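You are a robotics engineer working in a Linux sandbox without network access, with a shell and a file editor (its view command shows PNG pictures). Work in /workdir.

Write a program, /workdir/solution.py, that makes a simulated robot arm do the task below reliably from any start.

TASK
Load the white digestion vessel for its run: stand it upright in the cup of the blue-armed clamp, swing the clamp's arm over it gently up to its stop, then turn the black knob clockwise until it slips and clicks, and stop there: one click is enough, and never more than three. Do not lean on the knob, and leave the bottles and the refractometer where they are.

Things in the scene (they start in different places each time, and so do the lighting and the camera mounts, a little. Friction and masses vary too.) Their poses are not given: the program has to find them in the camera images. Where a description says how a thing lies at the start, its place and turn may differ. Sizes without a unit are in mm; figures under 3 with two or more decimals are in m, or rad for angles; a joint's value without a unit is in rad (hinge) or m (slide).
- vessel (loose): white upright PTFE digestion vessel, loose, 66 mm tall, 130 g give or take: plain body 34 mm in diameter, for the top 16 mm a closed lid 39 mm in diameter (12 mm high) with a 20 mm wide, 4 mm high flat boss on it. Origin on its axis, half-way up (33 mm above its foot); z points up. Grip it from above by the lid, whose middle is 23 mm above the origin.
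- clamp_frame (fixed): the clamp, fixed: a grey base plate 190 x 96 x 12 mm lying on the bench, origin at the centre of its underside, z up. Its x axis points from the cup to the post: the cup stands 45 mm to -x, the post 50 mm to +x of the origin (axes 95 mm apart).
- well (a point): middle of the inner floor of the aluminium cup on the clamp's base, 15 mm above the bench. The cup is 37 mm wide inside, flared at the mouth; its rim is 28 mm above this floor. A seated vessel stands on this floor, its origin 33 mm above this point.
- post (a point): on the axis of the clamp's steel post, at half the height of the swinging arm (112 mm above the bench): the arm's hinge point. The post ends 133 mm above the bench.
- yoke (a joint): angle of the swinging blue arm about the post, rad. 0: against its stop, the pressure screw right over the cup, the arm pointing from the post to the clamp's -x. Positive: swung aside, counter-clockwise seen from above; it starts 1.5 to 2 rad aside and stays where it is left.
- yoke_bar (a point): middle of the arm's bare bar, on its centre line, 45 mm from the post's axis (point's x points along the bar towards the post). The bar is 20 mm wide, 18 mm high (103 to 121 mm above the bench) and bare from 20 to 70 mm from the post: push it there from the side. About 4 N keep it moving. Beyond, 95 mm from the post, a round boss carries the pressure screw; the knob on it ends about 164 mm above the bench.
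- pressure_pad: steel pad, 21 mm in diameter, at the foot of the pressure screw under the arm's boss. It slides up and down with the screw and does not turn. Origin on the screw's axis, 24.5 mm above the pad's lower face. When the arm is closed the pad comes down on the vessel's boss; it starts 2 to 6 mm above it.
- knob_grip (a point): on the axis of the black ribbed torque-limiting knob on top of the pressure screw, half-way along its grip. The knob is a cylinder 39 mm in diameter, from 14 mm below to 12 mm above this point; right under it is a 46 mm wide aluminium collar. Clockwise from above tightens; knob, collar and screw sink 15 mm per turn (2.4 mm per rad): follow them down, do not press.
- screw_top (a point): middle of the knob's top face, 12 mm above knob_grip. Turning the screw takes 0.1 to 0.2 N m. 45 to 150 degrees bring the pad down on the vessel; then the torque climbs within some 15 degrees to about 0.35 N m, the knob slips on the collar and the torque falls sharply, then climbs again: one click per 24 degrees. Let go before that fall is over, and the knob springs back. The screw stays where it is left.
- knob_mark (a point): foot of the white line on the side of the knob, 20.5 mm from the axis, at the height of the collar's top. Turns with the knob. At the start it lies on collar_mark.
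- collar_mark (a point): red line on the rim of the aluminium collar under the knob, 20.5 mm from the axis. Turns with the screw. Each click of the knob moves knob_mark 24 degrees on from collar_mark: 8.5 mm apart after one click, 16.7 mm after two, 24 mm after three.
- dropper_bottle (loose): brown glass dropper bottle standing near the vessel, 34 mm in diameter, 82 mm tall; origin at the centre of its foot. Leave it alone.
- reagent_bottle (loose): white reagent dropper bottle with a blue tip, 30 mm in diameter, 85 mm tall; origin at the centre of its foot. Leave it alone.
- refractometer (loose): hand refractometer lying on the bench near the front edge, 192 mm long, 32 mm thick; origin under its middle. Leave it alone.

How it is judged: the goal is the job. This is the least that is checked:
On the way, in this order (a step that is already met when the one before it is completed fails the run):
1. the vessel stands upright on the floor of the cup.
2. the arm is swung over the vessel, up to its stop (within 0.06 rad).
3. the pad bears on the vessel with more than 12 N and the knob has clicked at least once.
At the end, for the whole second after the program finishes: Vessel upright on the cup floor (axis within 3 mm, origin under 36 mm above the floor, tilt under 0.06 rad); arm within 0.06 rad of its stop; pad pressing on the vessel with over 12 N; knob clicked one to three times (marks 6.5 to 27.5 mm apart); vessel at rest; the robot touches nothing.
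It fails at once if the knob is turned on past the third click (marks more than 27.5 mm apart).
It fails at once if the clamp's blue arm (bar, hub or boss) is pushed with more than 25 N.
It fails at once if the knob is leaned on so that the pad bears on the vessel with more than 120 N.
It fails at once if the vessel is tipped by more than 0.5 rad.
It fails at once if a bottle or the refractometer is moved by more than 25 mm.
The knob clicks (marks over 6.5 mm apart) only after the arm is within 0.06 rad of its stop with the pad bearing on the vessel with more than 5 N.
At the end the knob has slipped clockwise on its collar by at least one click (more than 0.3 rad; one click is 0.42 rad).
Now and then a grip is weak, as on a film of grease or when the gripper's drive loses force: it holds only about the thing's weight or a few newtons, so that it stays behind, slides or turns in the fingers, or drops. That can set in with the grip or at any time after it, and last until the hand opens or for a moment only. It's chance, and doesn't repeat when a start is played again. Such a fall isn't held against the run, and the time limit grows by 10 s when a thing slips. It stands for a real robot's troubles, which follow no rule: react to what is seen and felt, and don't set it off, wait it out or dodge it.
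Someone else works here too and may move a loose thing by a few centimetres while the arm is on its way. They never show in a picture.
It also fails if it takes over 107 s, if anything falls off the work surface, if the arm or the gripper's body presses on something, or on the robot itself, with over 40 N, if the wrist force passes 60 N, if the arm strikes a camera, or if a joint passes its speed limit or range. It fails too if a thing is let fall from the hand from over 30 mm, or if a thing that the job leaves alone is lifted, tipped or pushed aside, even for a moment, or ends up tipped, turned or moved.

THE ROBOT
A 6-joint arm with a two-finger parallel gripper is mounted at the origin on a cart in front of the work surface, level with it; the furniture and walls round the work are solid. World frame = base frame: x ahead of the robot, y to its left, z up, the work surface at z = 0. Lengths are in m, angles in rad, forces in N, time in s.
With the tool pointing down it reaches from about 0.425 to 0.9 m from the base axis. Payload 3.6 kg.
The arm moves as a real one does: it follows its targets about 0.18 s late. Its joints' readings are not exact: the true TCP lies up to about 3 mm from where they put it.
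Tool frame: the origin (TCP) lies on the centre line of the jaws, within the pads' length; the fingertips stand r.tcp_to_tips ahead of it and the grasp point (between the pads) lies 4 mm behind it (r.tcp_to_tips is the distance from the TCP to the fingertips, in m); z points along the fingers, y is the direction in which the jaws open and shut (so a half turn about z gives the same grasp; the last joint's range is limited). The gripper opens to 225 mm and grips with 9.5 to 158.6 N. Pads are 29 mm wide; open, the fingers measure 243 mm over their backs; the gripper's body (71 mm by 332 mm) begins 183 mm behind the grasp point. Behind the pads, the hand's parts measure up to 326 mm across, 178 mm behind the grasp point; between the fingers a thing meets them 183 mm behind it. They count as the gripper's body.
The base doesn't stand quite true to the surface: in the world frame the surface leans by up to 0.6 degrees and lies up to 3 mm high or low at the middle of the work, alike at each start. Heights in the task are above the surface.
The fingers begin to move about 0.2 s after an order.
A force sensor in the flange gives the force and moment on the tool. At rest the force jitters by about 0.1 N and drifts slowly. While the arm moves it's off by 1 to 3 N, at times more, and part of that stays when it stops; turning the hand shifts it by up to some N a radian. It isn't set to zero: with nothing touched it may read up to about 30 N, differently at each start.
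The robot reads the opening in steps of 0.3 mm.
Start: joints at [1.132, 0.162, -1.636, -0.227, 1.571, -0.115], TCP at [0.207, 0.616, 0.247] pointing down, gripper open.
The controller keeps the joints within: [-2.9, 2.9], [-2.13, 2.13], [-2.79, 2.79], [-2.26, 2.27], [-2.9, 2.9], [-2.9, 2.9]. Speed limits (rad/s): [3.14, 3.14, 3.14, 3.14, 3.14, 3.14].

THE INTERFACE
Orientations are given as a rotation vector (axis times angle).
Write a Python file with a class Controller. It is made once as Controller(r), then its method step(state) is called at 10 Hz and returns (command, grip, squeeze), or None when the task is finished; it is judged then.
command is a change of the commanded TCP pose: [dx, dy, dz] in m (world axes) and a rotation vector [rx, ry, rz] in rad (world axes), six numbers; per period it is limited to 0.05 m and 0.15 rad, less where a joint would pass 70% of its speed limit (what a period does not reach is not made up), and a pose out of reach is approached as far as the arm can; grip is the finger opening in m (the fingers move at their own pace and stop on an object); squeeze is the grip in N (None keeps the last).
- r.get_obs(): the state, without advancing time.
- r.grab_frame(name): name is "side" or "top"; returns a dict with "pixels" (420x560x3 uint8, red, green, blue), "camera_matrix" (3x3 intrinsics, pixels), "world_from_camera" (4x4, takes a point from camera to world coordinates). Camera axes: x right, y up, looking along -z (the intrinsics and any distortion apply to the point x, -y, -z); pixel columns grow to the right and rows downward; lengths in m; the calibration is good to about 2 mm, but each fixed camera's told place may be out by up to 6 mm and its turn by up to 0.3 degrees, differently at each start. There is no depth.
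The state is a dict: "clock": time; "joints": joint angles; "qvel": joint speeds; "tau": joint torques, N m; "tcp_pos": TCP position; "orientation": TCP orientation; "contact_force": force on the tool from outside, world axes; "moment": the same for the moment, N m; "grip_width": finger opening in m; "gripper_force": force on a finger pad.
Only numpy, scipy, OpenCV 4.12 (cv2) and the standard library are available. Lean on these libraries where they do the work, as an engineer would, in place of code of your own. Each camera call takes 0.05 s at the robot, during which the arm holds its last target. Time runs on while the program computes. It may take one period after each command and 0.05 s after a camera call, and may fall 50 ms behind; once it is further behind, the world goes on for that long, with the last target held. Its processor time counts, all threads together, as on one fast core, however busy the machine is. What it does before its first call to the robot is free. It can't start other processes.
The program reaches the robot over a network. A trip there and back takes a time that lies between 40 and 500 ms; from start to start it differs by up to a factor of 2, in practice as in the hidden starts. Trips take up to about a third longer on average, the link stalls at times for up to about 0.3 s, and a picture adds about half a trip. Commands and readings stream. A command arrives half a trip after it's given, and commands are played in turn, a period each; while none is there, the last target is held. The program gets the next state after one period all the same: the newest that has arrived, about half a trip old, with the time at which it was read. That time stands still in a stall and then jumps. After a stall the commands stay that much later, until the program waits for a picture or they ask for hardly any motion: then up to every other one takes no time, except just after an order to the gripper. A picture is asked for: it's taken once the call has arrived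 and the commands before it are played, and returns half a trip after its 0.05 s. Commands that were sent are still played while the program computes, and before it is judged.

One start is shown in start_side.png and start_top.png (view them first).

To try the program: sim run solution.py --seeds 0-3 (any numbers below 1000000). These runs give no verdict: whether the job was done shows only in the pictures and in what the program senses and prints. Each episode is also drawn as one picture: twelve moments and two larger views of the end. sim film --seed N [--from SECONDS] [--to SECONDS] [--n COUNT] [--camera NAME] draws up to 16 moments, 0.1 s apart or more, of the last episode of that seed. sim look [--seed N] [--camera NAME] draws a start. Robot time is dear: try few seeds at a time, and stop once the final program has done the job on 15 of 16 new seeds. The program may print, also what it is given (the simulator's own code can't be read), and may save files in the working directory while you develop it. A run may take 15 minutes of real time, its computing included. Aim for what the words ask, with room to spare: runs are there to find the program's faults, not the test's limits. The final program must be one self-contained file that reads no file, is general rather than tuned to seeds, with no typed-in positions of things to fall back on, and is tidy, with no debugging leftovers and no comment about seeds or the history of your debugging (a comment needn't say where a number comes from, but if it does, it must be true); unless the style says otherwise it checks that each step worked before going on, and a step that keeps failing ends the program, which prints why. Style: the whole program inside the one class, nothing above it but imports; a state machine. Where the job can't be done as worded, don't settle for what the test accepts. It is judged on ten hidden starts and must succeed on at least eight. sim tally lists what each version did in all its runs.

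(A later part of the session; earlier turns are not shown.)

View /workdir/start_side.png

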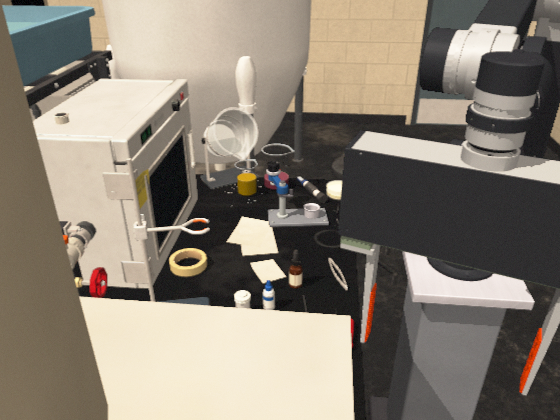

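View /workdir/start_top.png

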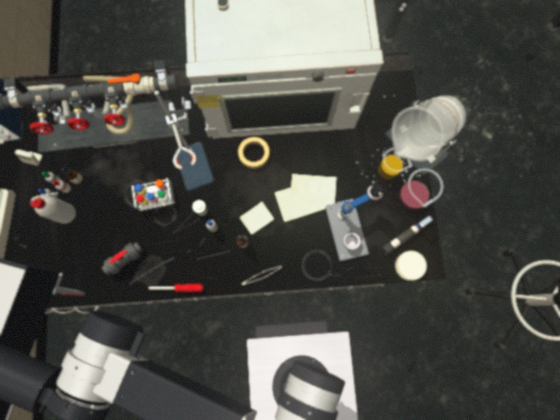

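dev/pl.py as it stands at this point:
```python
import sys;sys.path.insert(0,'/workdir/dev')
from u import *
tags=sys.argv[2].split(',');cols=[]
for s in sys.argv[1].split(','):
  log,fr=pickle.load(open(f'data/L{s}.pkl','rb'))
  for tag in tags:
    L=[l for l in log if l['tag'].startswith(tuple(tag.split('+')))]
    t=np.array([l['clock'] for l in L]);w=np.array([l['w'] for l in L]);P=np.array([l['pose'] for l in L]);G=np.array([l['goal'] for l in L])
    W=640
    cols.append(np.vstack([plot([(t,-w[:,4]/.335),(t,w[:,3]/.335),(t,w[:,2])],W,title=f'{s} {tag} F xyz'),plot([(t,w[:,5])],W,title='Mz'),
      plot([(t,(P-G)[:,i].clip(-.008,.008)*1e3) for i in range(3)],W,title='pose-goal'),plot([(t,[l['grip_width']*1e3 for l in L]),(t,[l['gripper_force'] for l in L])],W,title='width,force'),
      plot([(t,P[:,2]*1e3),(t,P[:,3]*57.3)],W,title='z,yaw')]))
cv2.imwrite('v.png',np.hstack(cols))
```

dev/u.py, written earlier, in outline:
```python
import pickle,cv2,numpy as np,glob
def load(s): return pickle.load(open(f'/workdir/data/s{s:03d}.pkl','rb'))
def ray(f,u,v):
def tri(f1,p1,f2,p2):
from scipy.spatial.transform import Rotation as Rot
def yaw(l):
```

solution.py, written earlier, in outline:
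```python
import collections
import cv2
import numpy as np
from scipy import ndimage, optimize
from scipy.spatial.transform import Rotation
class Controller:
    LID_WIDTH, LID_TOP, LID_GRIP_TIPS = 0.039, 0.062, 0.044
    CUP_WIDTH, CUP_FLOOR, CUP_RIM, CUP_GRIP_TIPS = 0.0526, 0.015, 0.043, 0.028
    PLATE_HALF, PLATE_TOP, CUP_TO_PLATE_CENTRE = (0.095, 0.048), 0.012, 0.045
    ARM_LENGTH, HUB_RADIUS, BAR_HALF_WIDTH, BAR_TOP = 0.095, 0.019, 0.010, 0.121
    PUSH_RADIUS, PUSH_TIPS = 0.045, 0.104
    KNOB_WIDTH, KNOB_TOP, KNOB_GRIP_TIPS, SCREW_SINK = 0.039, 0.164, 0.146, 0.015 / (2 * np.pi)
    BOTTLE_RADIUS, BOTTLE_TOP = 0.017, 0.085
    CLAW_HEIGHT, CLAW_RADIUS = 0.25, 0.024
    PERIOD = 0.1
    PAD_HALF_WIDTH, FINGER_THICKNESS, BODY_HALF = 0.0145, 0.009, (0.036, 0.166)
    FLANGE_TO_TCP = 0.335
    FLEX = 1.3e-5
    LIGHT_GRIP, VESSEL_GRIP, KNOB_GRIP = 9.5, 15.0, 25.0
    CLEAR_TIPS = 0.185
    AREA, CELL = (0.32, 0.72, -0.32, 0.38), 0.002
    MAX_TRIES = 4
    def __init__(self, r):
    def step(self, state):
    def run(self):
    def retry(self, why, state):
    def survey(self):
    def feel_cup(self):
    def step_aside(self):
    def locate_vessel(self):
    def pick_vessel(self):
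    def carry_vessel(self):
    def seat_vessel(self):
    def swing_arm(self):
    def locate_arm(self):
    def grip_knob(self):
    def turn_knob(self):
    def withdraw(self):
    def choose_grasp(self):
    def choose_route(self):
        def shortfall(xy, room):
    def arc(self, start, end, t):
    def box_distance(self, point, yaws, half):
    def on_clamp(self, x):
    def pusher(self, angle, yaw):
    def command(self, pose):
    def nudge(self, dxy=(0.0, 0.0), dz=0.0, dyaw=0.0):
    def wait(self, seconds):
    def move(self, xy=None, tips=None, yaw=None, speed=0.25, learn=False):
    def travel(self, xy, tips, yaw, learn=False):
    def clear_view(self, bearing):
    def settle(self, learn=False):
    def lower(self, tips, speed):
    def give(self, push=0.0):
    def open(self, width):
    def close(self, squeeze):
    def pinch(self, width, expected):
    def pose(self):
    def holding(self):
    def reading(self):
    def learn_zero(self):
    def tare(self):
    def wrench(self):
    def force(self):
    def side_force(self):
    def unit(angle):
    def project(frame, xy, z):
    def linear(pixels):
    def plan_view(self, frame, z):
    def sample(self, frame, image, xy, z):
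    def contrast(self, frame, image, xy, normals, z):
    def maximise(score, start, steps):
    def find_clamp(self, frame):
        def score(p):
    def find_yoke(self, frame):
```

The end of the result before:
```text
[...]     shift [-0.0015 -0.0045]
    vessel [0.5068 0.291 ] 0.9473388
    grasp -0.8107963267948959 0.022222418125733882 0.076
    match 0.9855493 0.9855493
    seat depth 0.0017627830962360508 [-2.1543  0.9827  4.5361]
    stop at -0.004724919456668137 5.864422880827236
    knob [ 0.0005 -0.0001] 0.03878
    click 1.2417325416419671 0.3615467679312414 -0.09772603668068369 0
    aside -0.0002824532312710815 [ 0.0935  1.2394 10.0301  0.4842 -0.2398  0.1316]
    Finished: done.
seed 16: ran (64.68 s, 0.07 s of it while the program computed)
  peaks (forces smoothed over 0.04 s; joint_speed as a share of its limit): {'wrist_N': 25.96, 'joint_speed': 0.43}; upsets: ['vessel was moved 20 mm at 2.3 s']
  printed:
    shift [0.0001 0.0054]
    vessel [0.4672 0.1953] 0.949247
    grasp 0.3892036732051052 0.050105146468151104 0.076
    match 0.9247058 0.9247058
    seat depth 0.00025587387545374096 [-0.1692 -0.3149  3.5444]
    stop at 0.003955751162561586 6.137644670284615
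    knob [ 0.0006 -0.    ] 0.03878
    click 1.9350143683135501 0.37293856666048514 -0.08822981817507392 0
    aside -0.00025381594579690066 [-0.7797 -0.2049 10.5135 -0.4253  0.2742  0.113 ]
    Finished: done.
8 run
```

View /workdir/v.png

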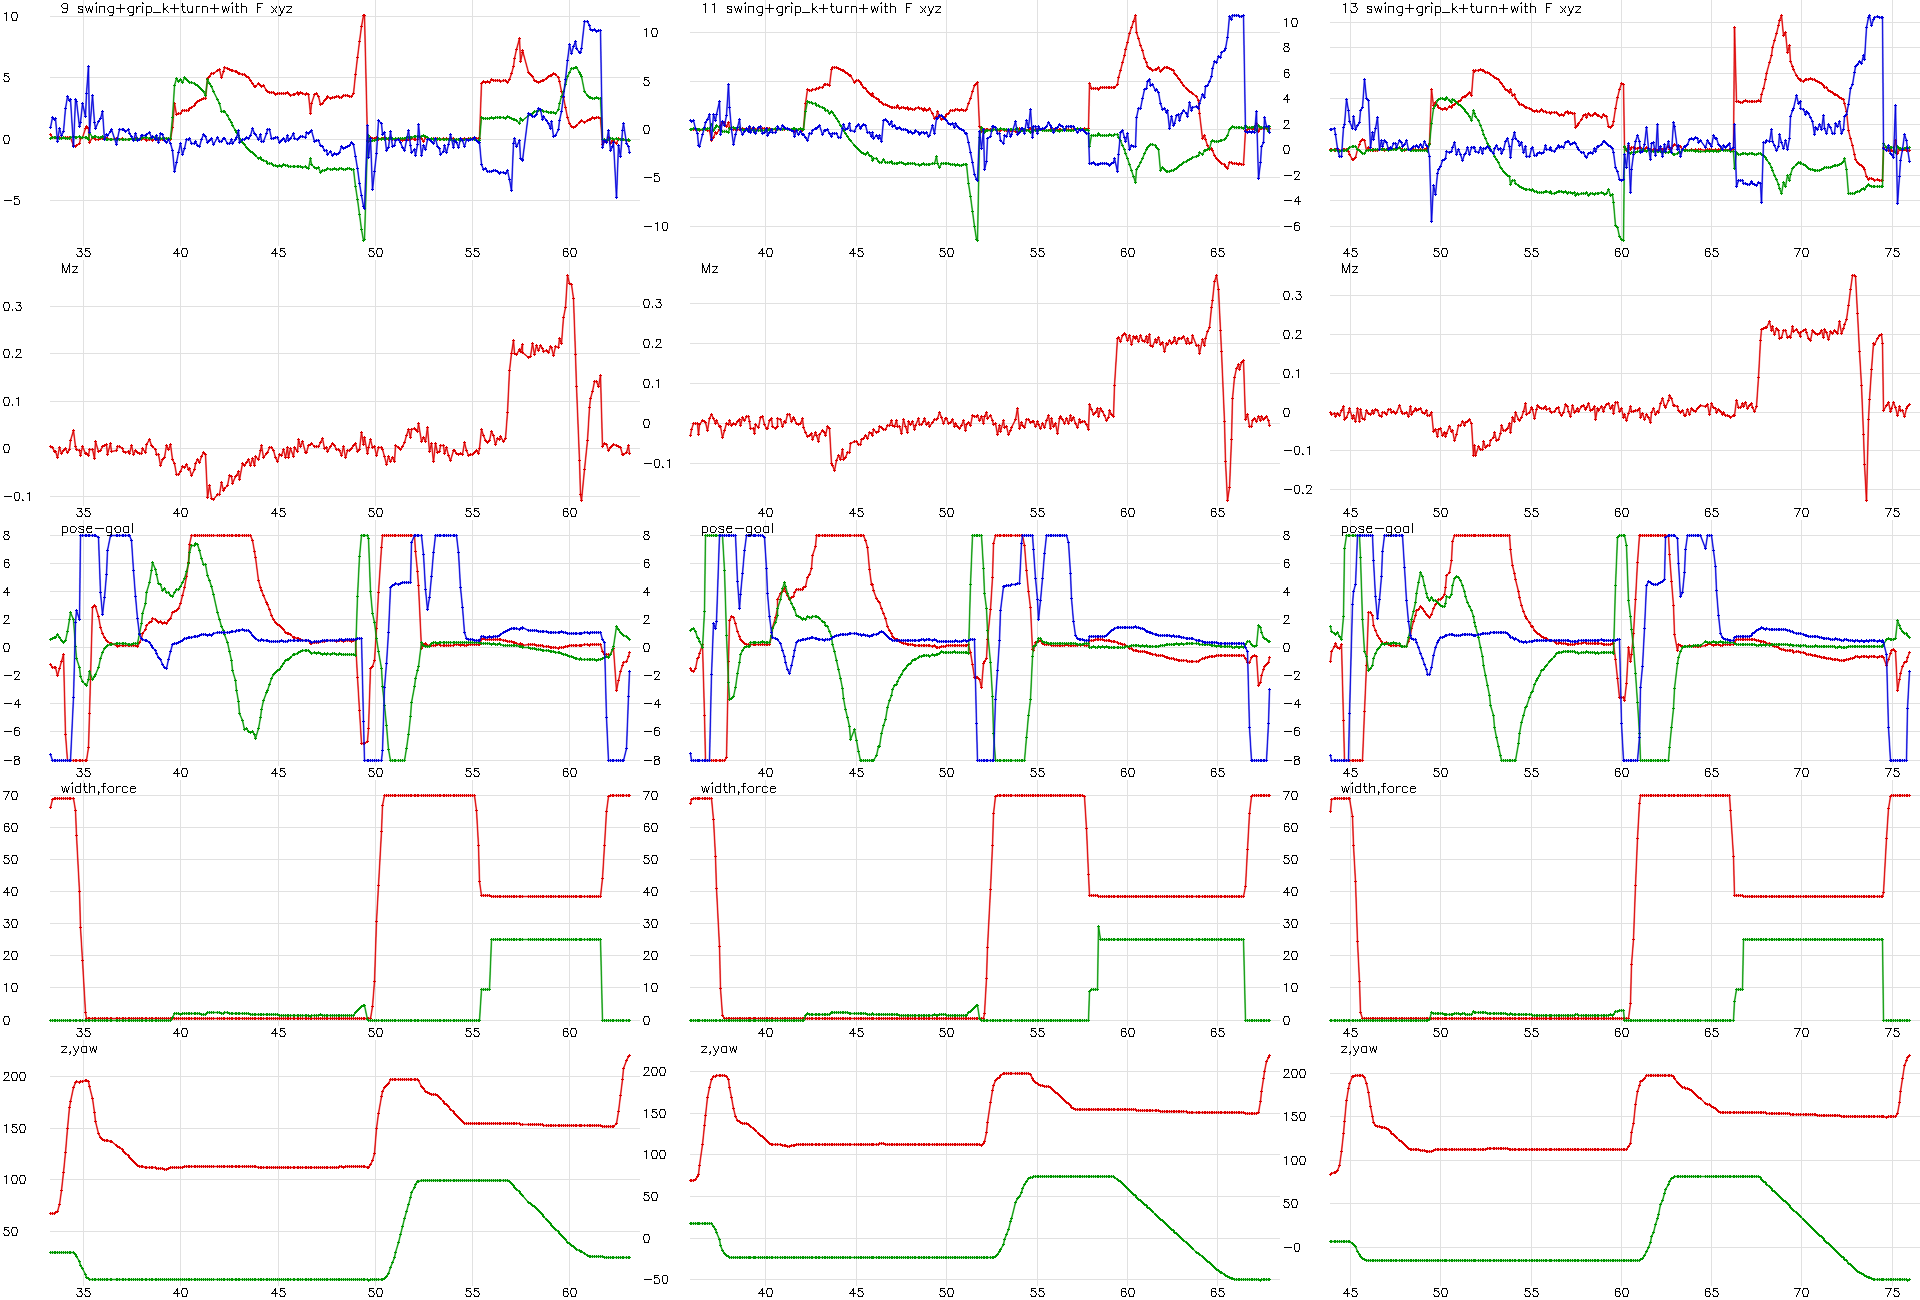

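```bash
cd /workdir; python3 dev/pl.py 13 pick+carry,seat; cp v.png v2.png; python3 - <<'E'
import sys;sys.path.insert(0,'dev');sys.path.insert(0,'.')
from u import *
from solution import Controller as C
ims=[]
for s,v in((13,[.545+.0092,.0637+.0016]),(9,[.4669+.0089,.2728+.0027])):
    log,fr=pickle.load(open(f'data/L{s}.pkl','rb'))
    for st,n,t,f in fr[2:5]:
        u=C.project(f,v,.062);im=cv2.resize(f['pixels'],None,fx=8,fy=8,interpolation=cv2.INTER_CUBIC)
        if n=='top':
            for q in C.project(f,v+.0195*C.unit(np.linspace(0,6.28,16)),.062): cv2.circle(im,tuple((q*8+3.5).astype(int)),1,(255,0,0),-1)
        u=(u*8).astype(int);ims.append(im[u[1]-250:u[1]+250,u[0]-250:u[0]+250])
cv2.imwrite('v.png',np.vstack([np.hstack(ims[:3]),np.hstack(ims[3:])])[...,::-1])
E
sim film --seed 13 --from 29 --to 45 --n 12 --camera side
```

View /workdir/v.png

View /workdir/v2.png

```text
picture: /workdir/pics/part_1_13.png
```

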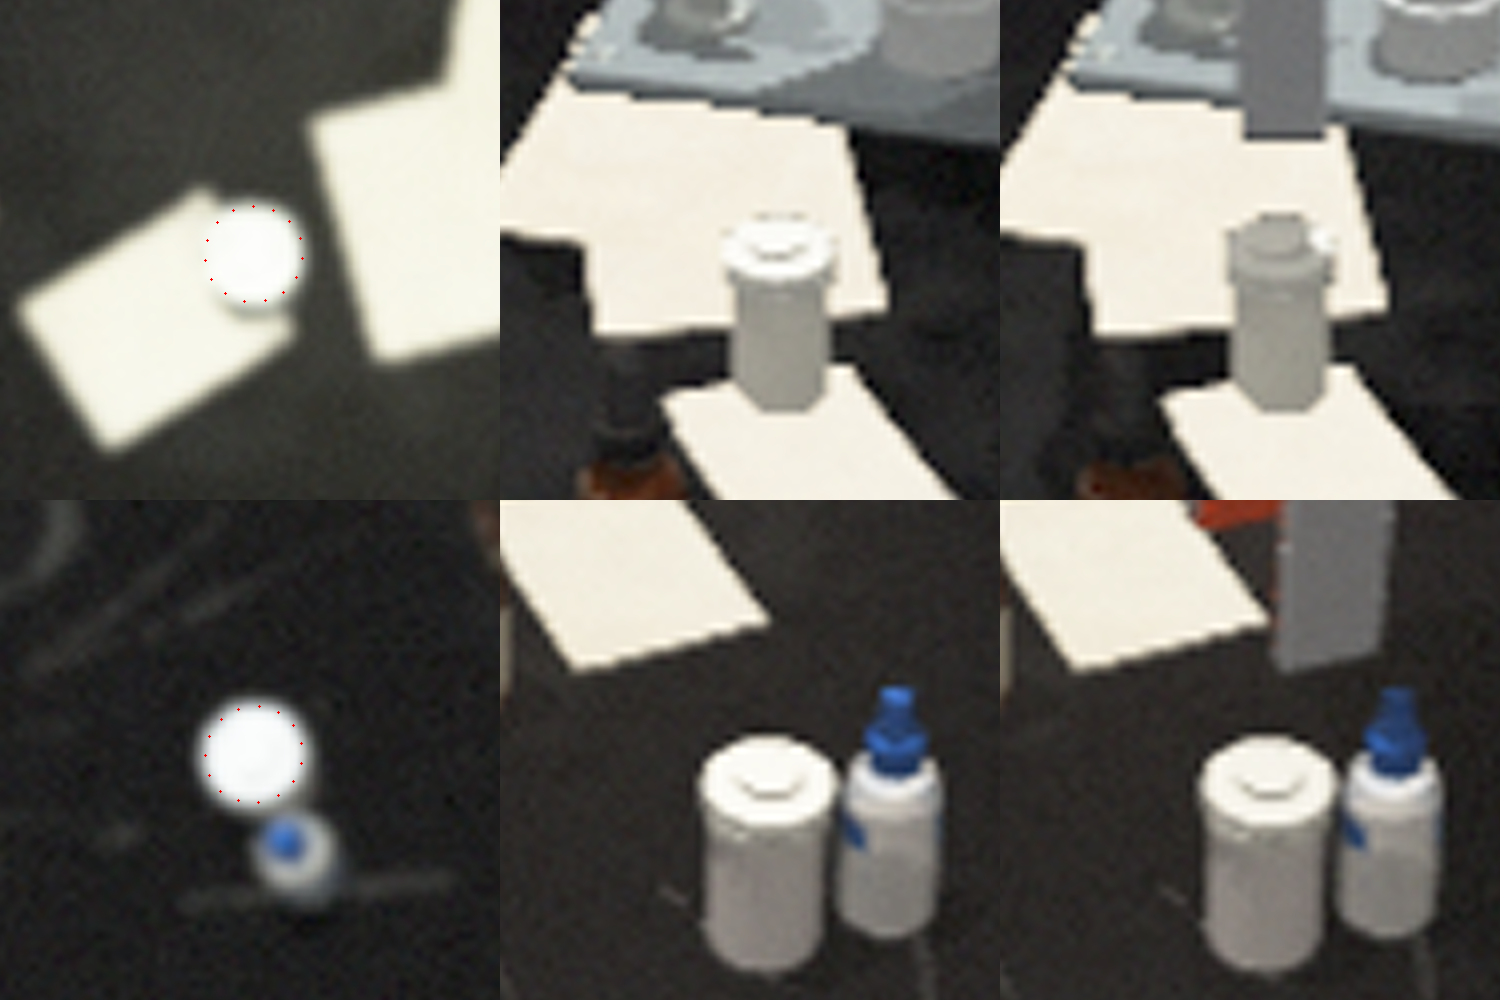

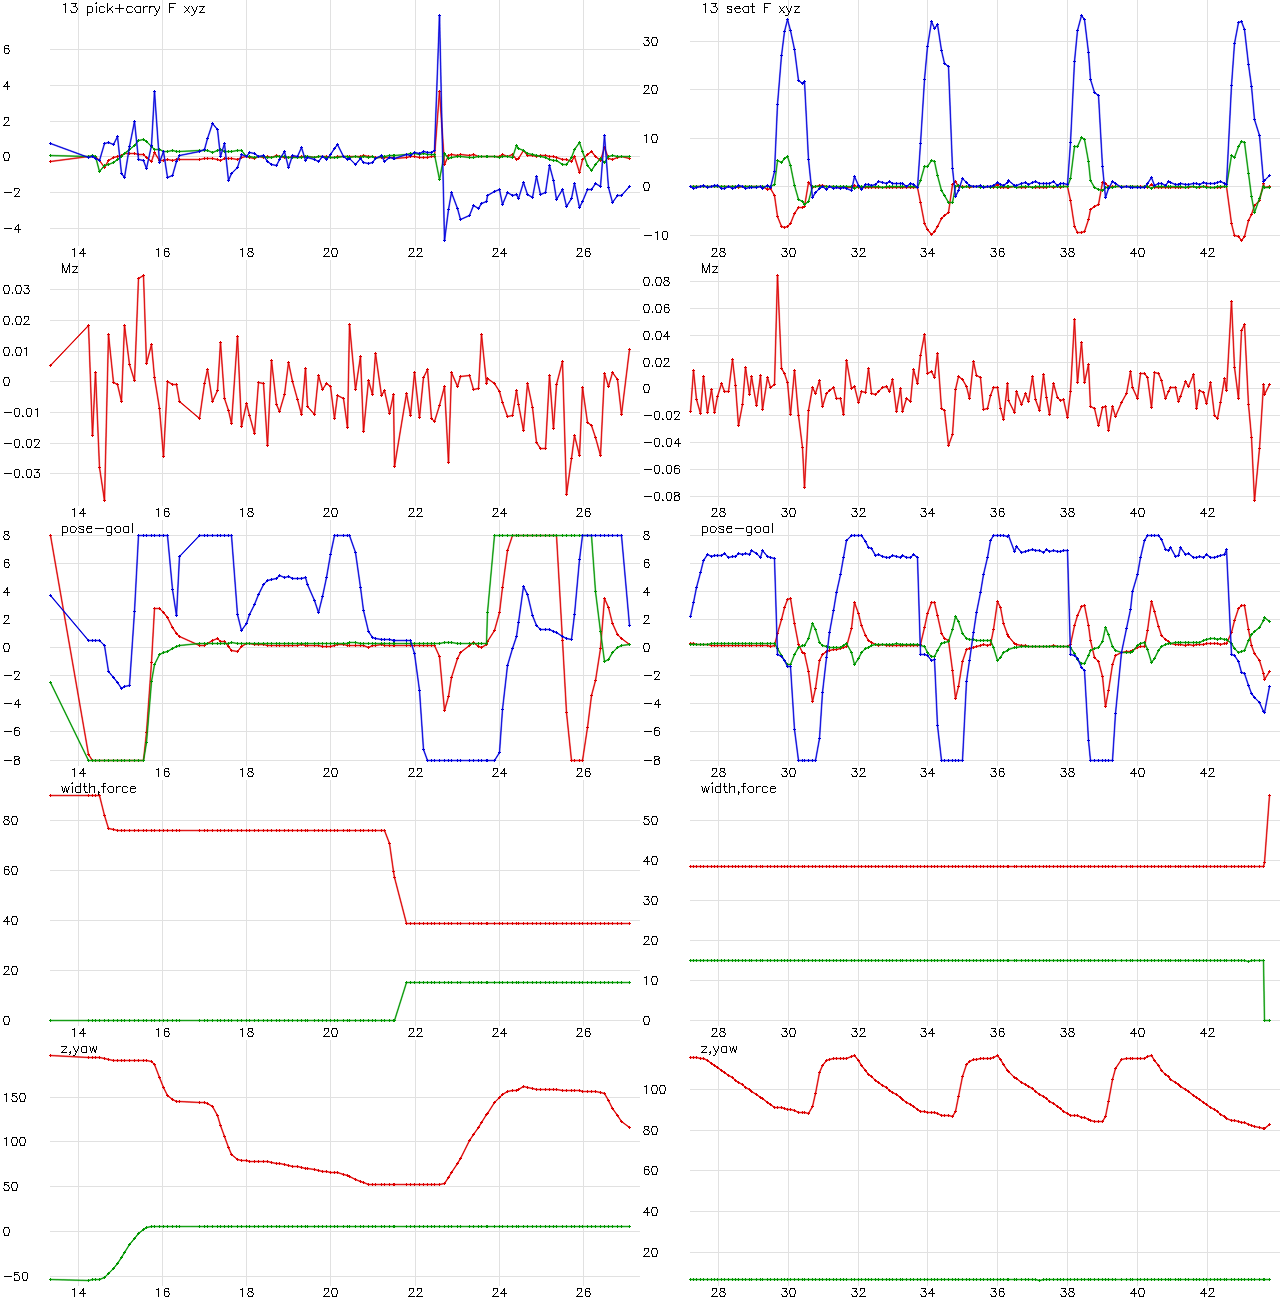

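```bash
cd /workdir; python3 - <<'E'
import sys;sys.path.insert(0,'dev')
from u import *
for s in (13,9,10,11,12,14,15):
    log,fr=pickle.load(open(f'data/L{s}.pkl','rb'));print(s)
    k=0
    for l in log:
        w=l['w']
        if l['tag']=='seat_vessel' and w[2]>7:
            k+=1
            if s!=13 and k%3: continue
            L=.335+.052
            print('  %.2f'%l['clock'],(l['pose'][:3]*1e3).round(1),w.round(2),(np.array([-w[4]-L*w[0],w[3]-L*w[1]])/w[2]*1e3).round(0))
E
sim tally | tail -3
```

View /workdir/pics/part_1_13.png

```text
13
  29.68 [ 510.9 -150.5   91.2] [-6.13  3.77 17.07  1.8   2.04  0.09] [20. 20.]
  29.79 [ 511.9 -151.    91.1] [-8.65  4.3  27.11  1.66  2.73  0.02] [23. -0.]
  29.89 [ 512.8 -151.4   90.8] [-8.34  5.19 32.07  1.93  2.8   0.01] [13. -2.]
  29.98 [ 513.3 -151.6   90.4] [-8.68  6.   34.62  2.06  2.75  0.01] [18. -8.]
  30.07 [ 513.4 -151.7   90.4] [-8.11  3.85 32.31  1.49  2.56 -0.02] [18.  0.]
  30.18 [ 511.6 -150.9   89.6] [-6.3   0.21 28.32  0.12  1.88  0.01] [20.  1.]
  30.29 [ 510.1 -150.4   88.9] [-5.08 -3.   21.98 -0.91  1.44 -0.02] [24. 12.]
  30.40 [ 509.5 -150.3   88.7] [-4.39 -2.4  21.37 -1.02  1.45 -0.04] [12. -4.]
  30.45 [ 509.5 -150.3   88.6] [-4.4  -3.35 21.64 -1.24  1.36 -0.07] [16.  2.]
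  33.80 [ 510.1 -150.3   89.1] [-3.53  1.05  8.96  0.43  1.07  0.03] [33.  2.]
  33.89 [ 511.3 -150.4   89.1] [-6.95  3.65 22.2   1.42  2.53  0.04] [7. 0.]
  33.99 [ 512.3 -150.8   89. ] [-8.57  4.07 28.96  1.39  2.95  0.01] [13. -6.]
  34.09 [ 513.1 -151.1   88.7] [-9.87  4.82 34.11  1.79  3.29  0.01] [16. -2.]
  34.18 [ 513.1 -151.1   88.7] [-9.27  5.   32.57  1.73  3.07  0.01] [16. -6.]
  34.28 [ 512.2 -150.7   88.1] [-8.52  1.98 33.55  0.8   2.73  0.03] [17.  1.]
  34.39 [ 510.9 -150.2   87.4] [-7.06 -0.52 28.17 -0.28  2.2  -0.01] [19. -3.]
  34.47 [ 510.6 -150.1   87.2] [-6.59 -1.31 25.45 -0.64  1.99 -0.02] [22. -5.]
  34.58 [ 510.4 -150.    87.2] [-5.44 -2.34 24.8  -1.06  1.78 -0.04] [13. -6.]
  38.08 [ 510.1 -150.4   87.5] [-3.47  1.63  9.16  0.61  0.98 -0.  ] [40. -3.]
  38.20 [ 511.5 -150.9   87.4] [-8.16  7.64 25.91  2.8   2.72  0.05] [17. -6.]
  38.28 [ 512.2 -151.3   87.2] [-9.54  7.62 32.22  2.78  3.19  0.01] [16. -5.]
  38.40 [ 512.8 -151.6   86.5] [-9.79  9.11 35.45  3.42  3.17  0.03] [17. -3.]
  38.49 [ 512.9 -151.6   86.3] [-9.49  8.92 34.56  3.3   3.08  0.  ] [17. -4.]
  38.60 [ 511.5 -151.    85.5] [-7.28  4.99 27.76  1.72  2.28  0.02] [19. -8.]
  38.66 [ 510.4 -150.6   85. ] [-4.93  1.67 22.12  0.45  1.59 -0.01] [14. -9.]
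  38.78 [ 509.2 -150.5   84.6] [-3.77  0.19 19.37 -0.05  1.33 -0.01] [ 7. -6.]
  38.89 [ 508.9 -150.5   84.4] [-3.49 -0.15 18.74 -0.16  1.23 -0.03] [ 6. -6.]
  42.70 [ 511.  -150.1   85. ] [-7.4   6.18 20.8   2.2   2.56  0.07] [15. -9.]
  42.79 [ 511.9 -150.5   85. ] [-9.82  6.53 29.56  2.03  3.38  0.02] [ 14. -17.]
  42.90 [ 512.7 -150.8   84.6] [-10.06   8.42  33.83   2.79   3.47  -0.01] [ 13. -14.]
  42.99 [ 512.9 -150.7   83.7] [-10.43   8.85  34.1    3.16   3.68   0.04] [10. -8.]
  43.08 [ 512.9 -150.7   83.7] [-9.79  8.42 32.48  3.04  3.44  0.05] [11. -7.]
  43.18 [ 511.2 -150.    82.8] [-6.59  3.91 25.29  0.94  2.32 -0.01] [  9. -22.]
  43.26 [ 510.1 -149.6   82.2] [-5.66 -0.56 20.74 -0.66  1.89 -0.04] [ 14. -21.]
  43.36 [ 509.5 -149.3   82. ] [-3.55 -4.62 13.84 -1.76  1.29 -0.08] [6. 2.]
  43.50 [ 509.  -149.    81.6] [-2.25 -2.14 10.63 -0.82  0.93 -0.04] [-6.  1.]
9
  32.48 [ 469.3 -105.4   68.6] [-2.74  1.4  13.17  0.68  0.98  0.01] [ 6. 11.]
  32.78 [ 469.2 -105.4   68.6] [-1.93 -0.03 16.72  0.24  0.62  0.01] [ 8. 15.]
10
  30.65 [543.5 -43.4  68.7] [-2.08  0.23 11.    0.27  0.72 -0.01] [ 8. 17.]
  30.95 [543.5 -43.3  68.6] [-2.25  0.35 10.93  0.28  0.71 -0.01] [15. 13.]
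  31.23 [543.5 -43.3  68.7] [-2.37  0.39 11.16  0.28  0.72 -0.  ] [17. 11.]
11
  35.23 [ 388.4 -183.    70.2] [-5.56  1.52 26.94  0.51  1.92 -0.05] [ 9. -3.]
  35.52 [ 388.3 -183.    70.2] [-2.87 -1.91 26.88 -0.59  1.01 -0.08] [4. 5.]
12
  32.58 [ 517.9 -100.5   67.3] [-7.71  2.02 18.67  0.97  2.81  0.01] [10. 10.]
  33.00 [ 518.1 -100.6   67.2] [-10.09   3.31  22.72   1.41   3.64   0.  ] [12.  6.]
  33.31 [ 518.  -100.7   67.2] [-8.52  2.   25.64  1.    3.11 -0.01] [7. 9.]
14
  33.03 [460.4 -62.3  68.6] [-11.08   2.32  22.32   1.07   3.81   0.03] [22.  8.]
  33.33 [460.3 -62.3  68.6] [-7.3  -0.46 22.64  0.02  2.39 -0.04] [19.  9.]
  33.63 [460.2 -62.4  68.6] [-6.61 -0.01 24.63  0.19  2.16 -0.02] [16.  8.]
15
  34.06 [ 528.3 -144.4   68.8] [-12.45   4.67  23.71   1.57   4.28  -0.07] [ 23. -10.]
  34.26 [ 528.4 -144.5   68.8] [-12.56   4.54  23.74   1.58   4.32  -0.09] [23. -8.]
  34.61 [ 528.4 -144.5   68.8] [-12.33   4.47  23.48   1.58   4.29  -0.08] [20. -6.]
version 6, dev/logged.py: 6 runs, on seeds 3-8; peak wrist force 29 N, highest fall 0 mm, largest shift of a thing to be left alone 0 mm
version 7, dev/logged.py: 8 runs, on seeds 9-16; peak wrist force 36 N, highest fall 10 mm, largest shift of a thing to be left alone 0 mm
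The program as it stands hasn't run.
```

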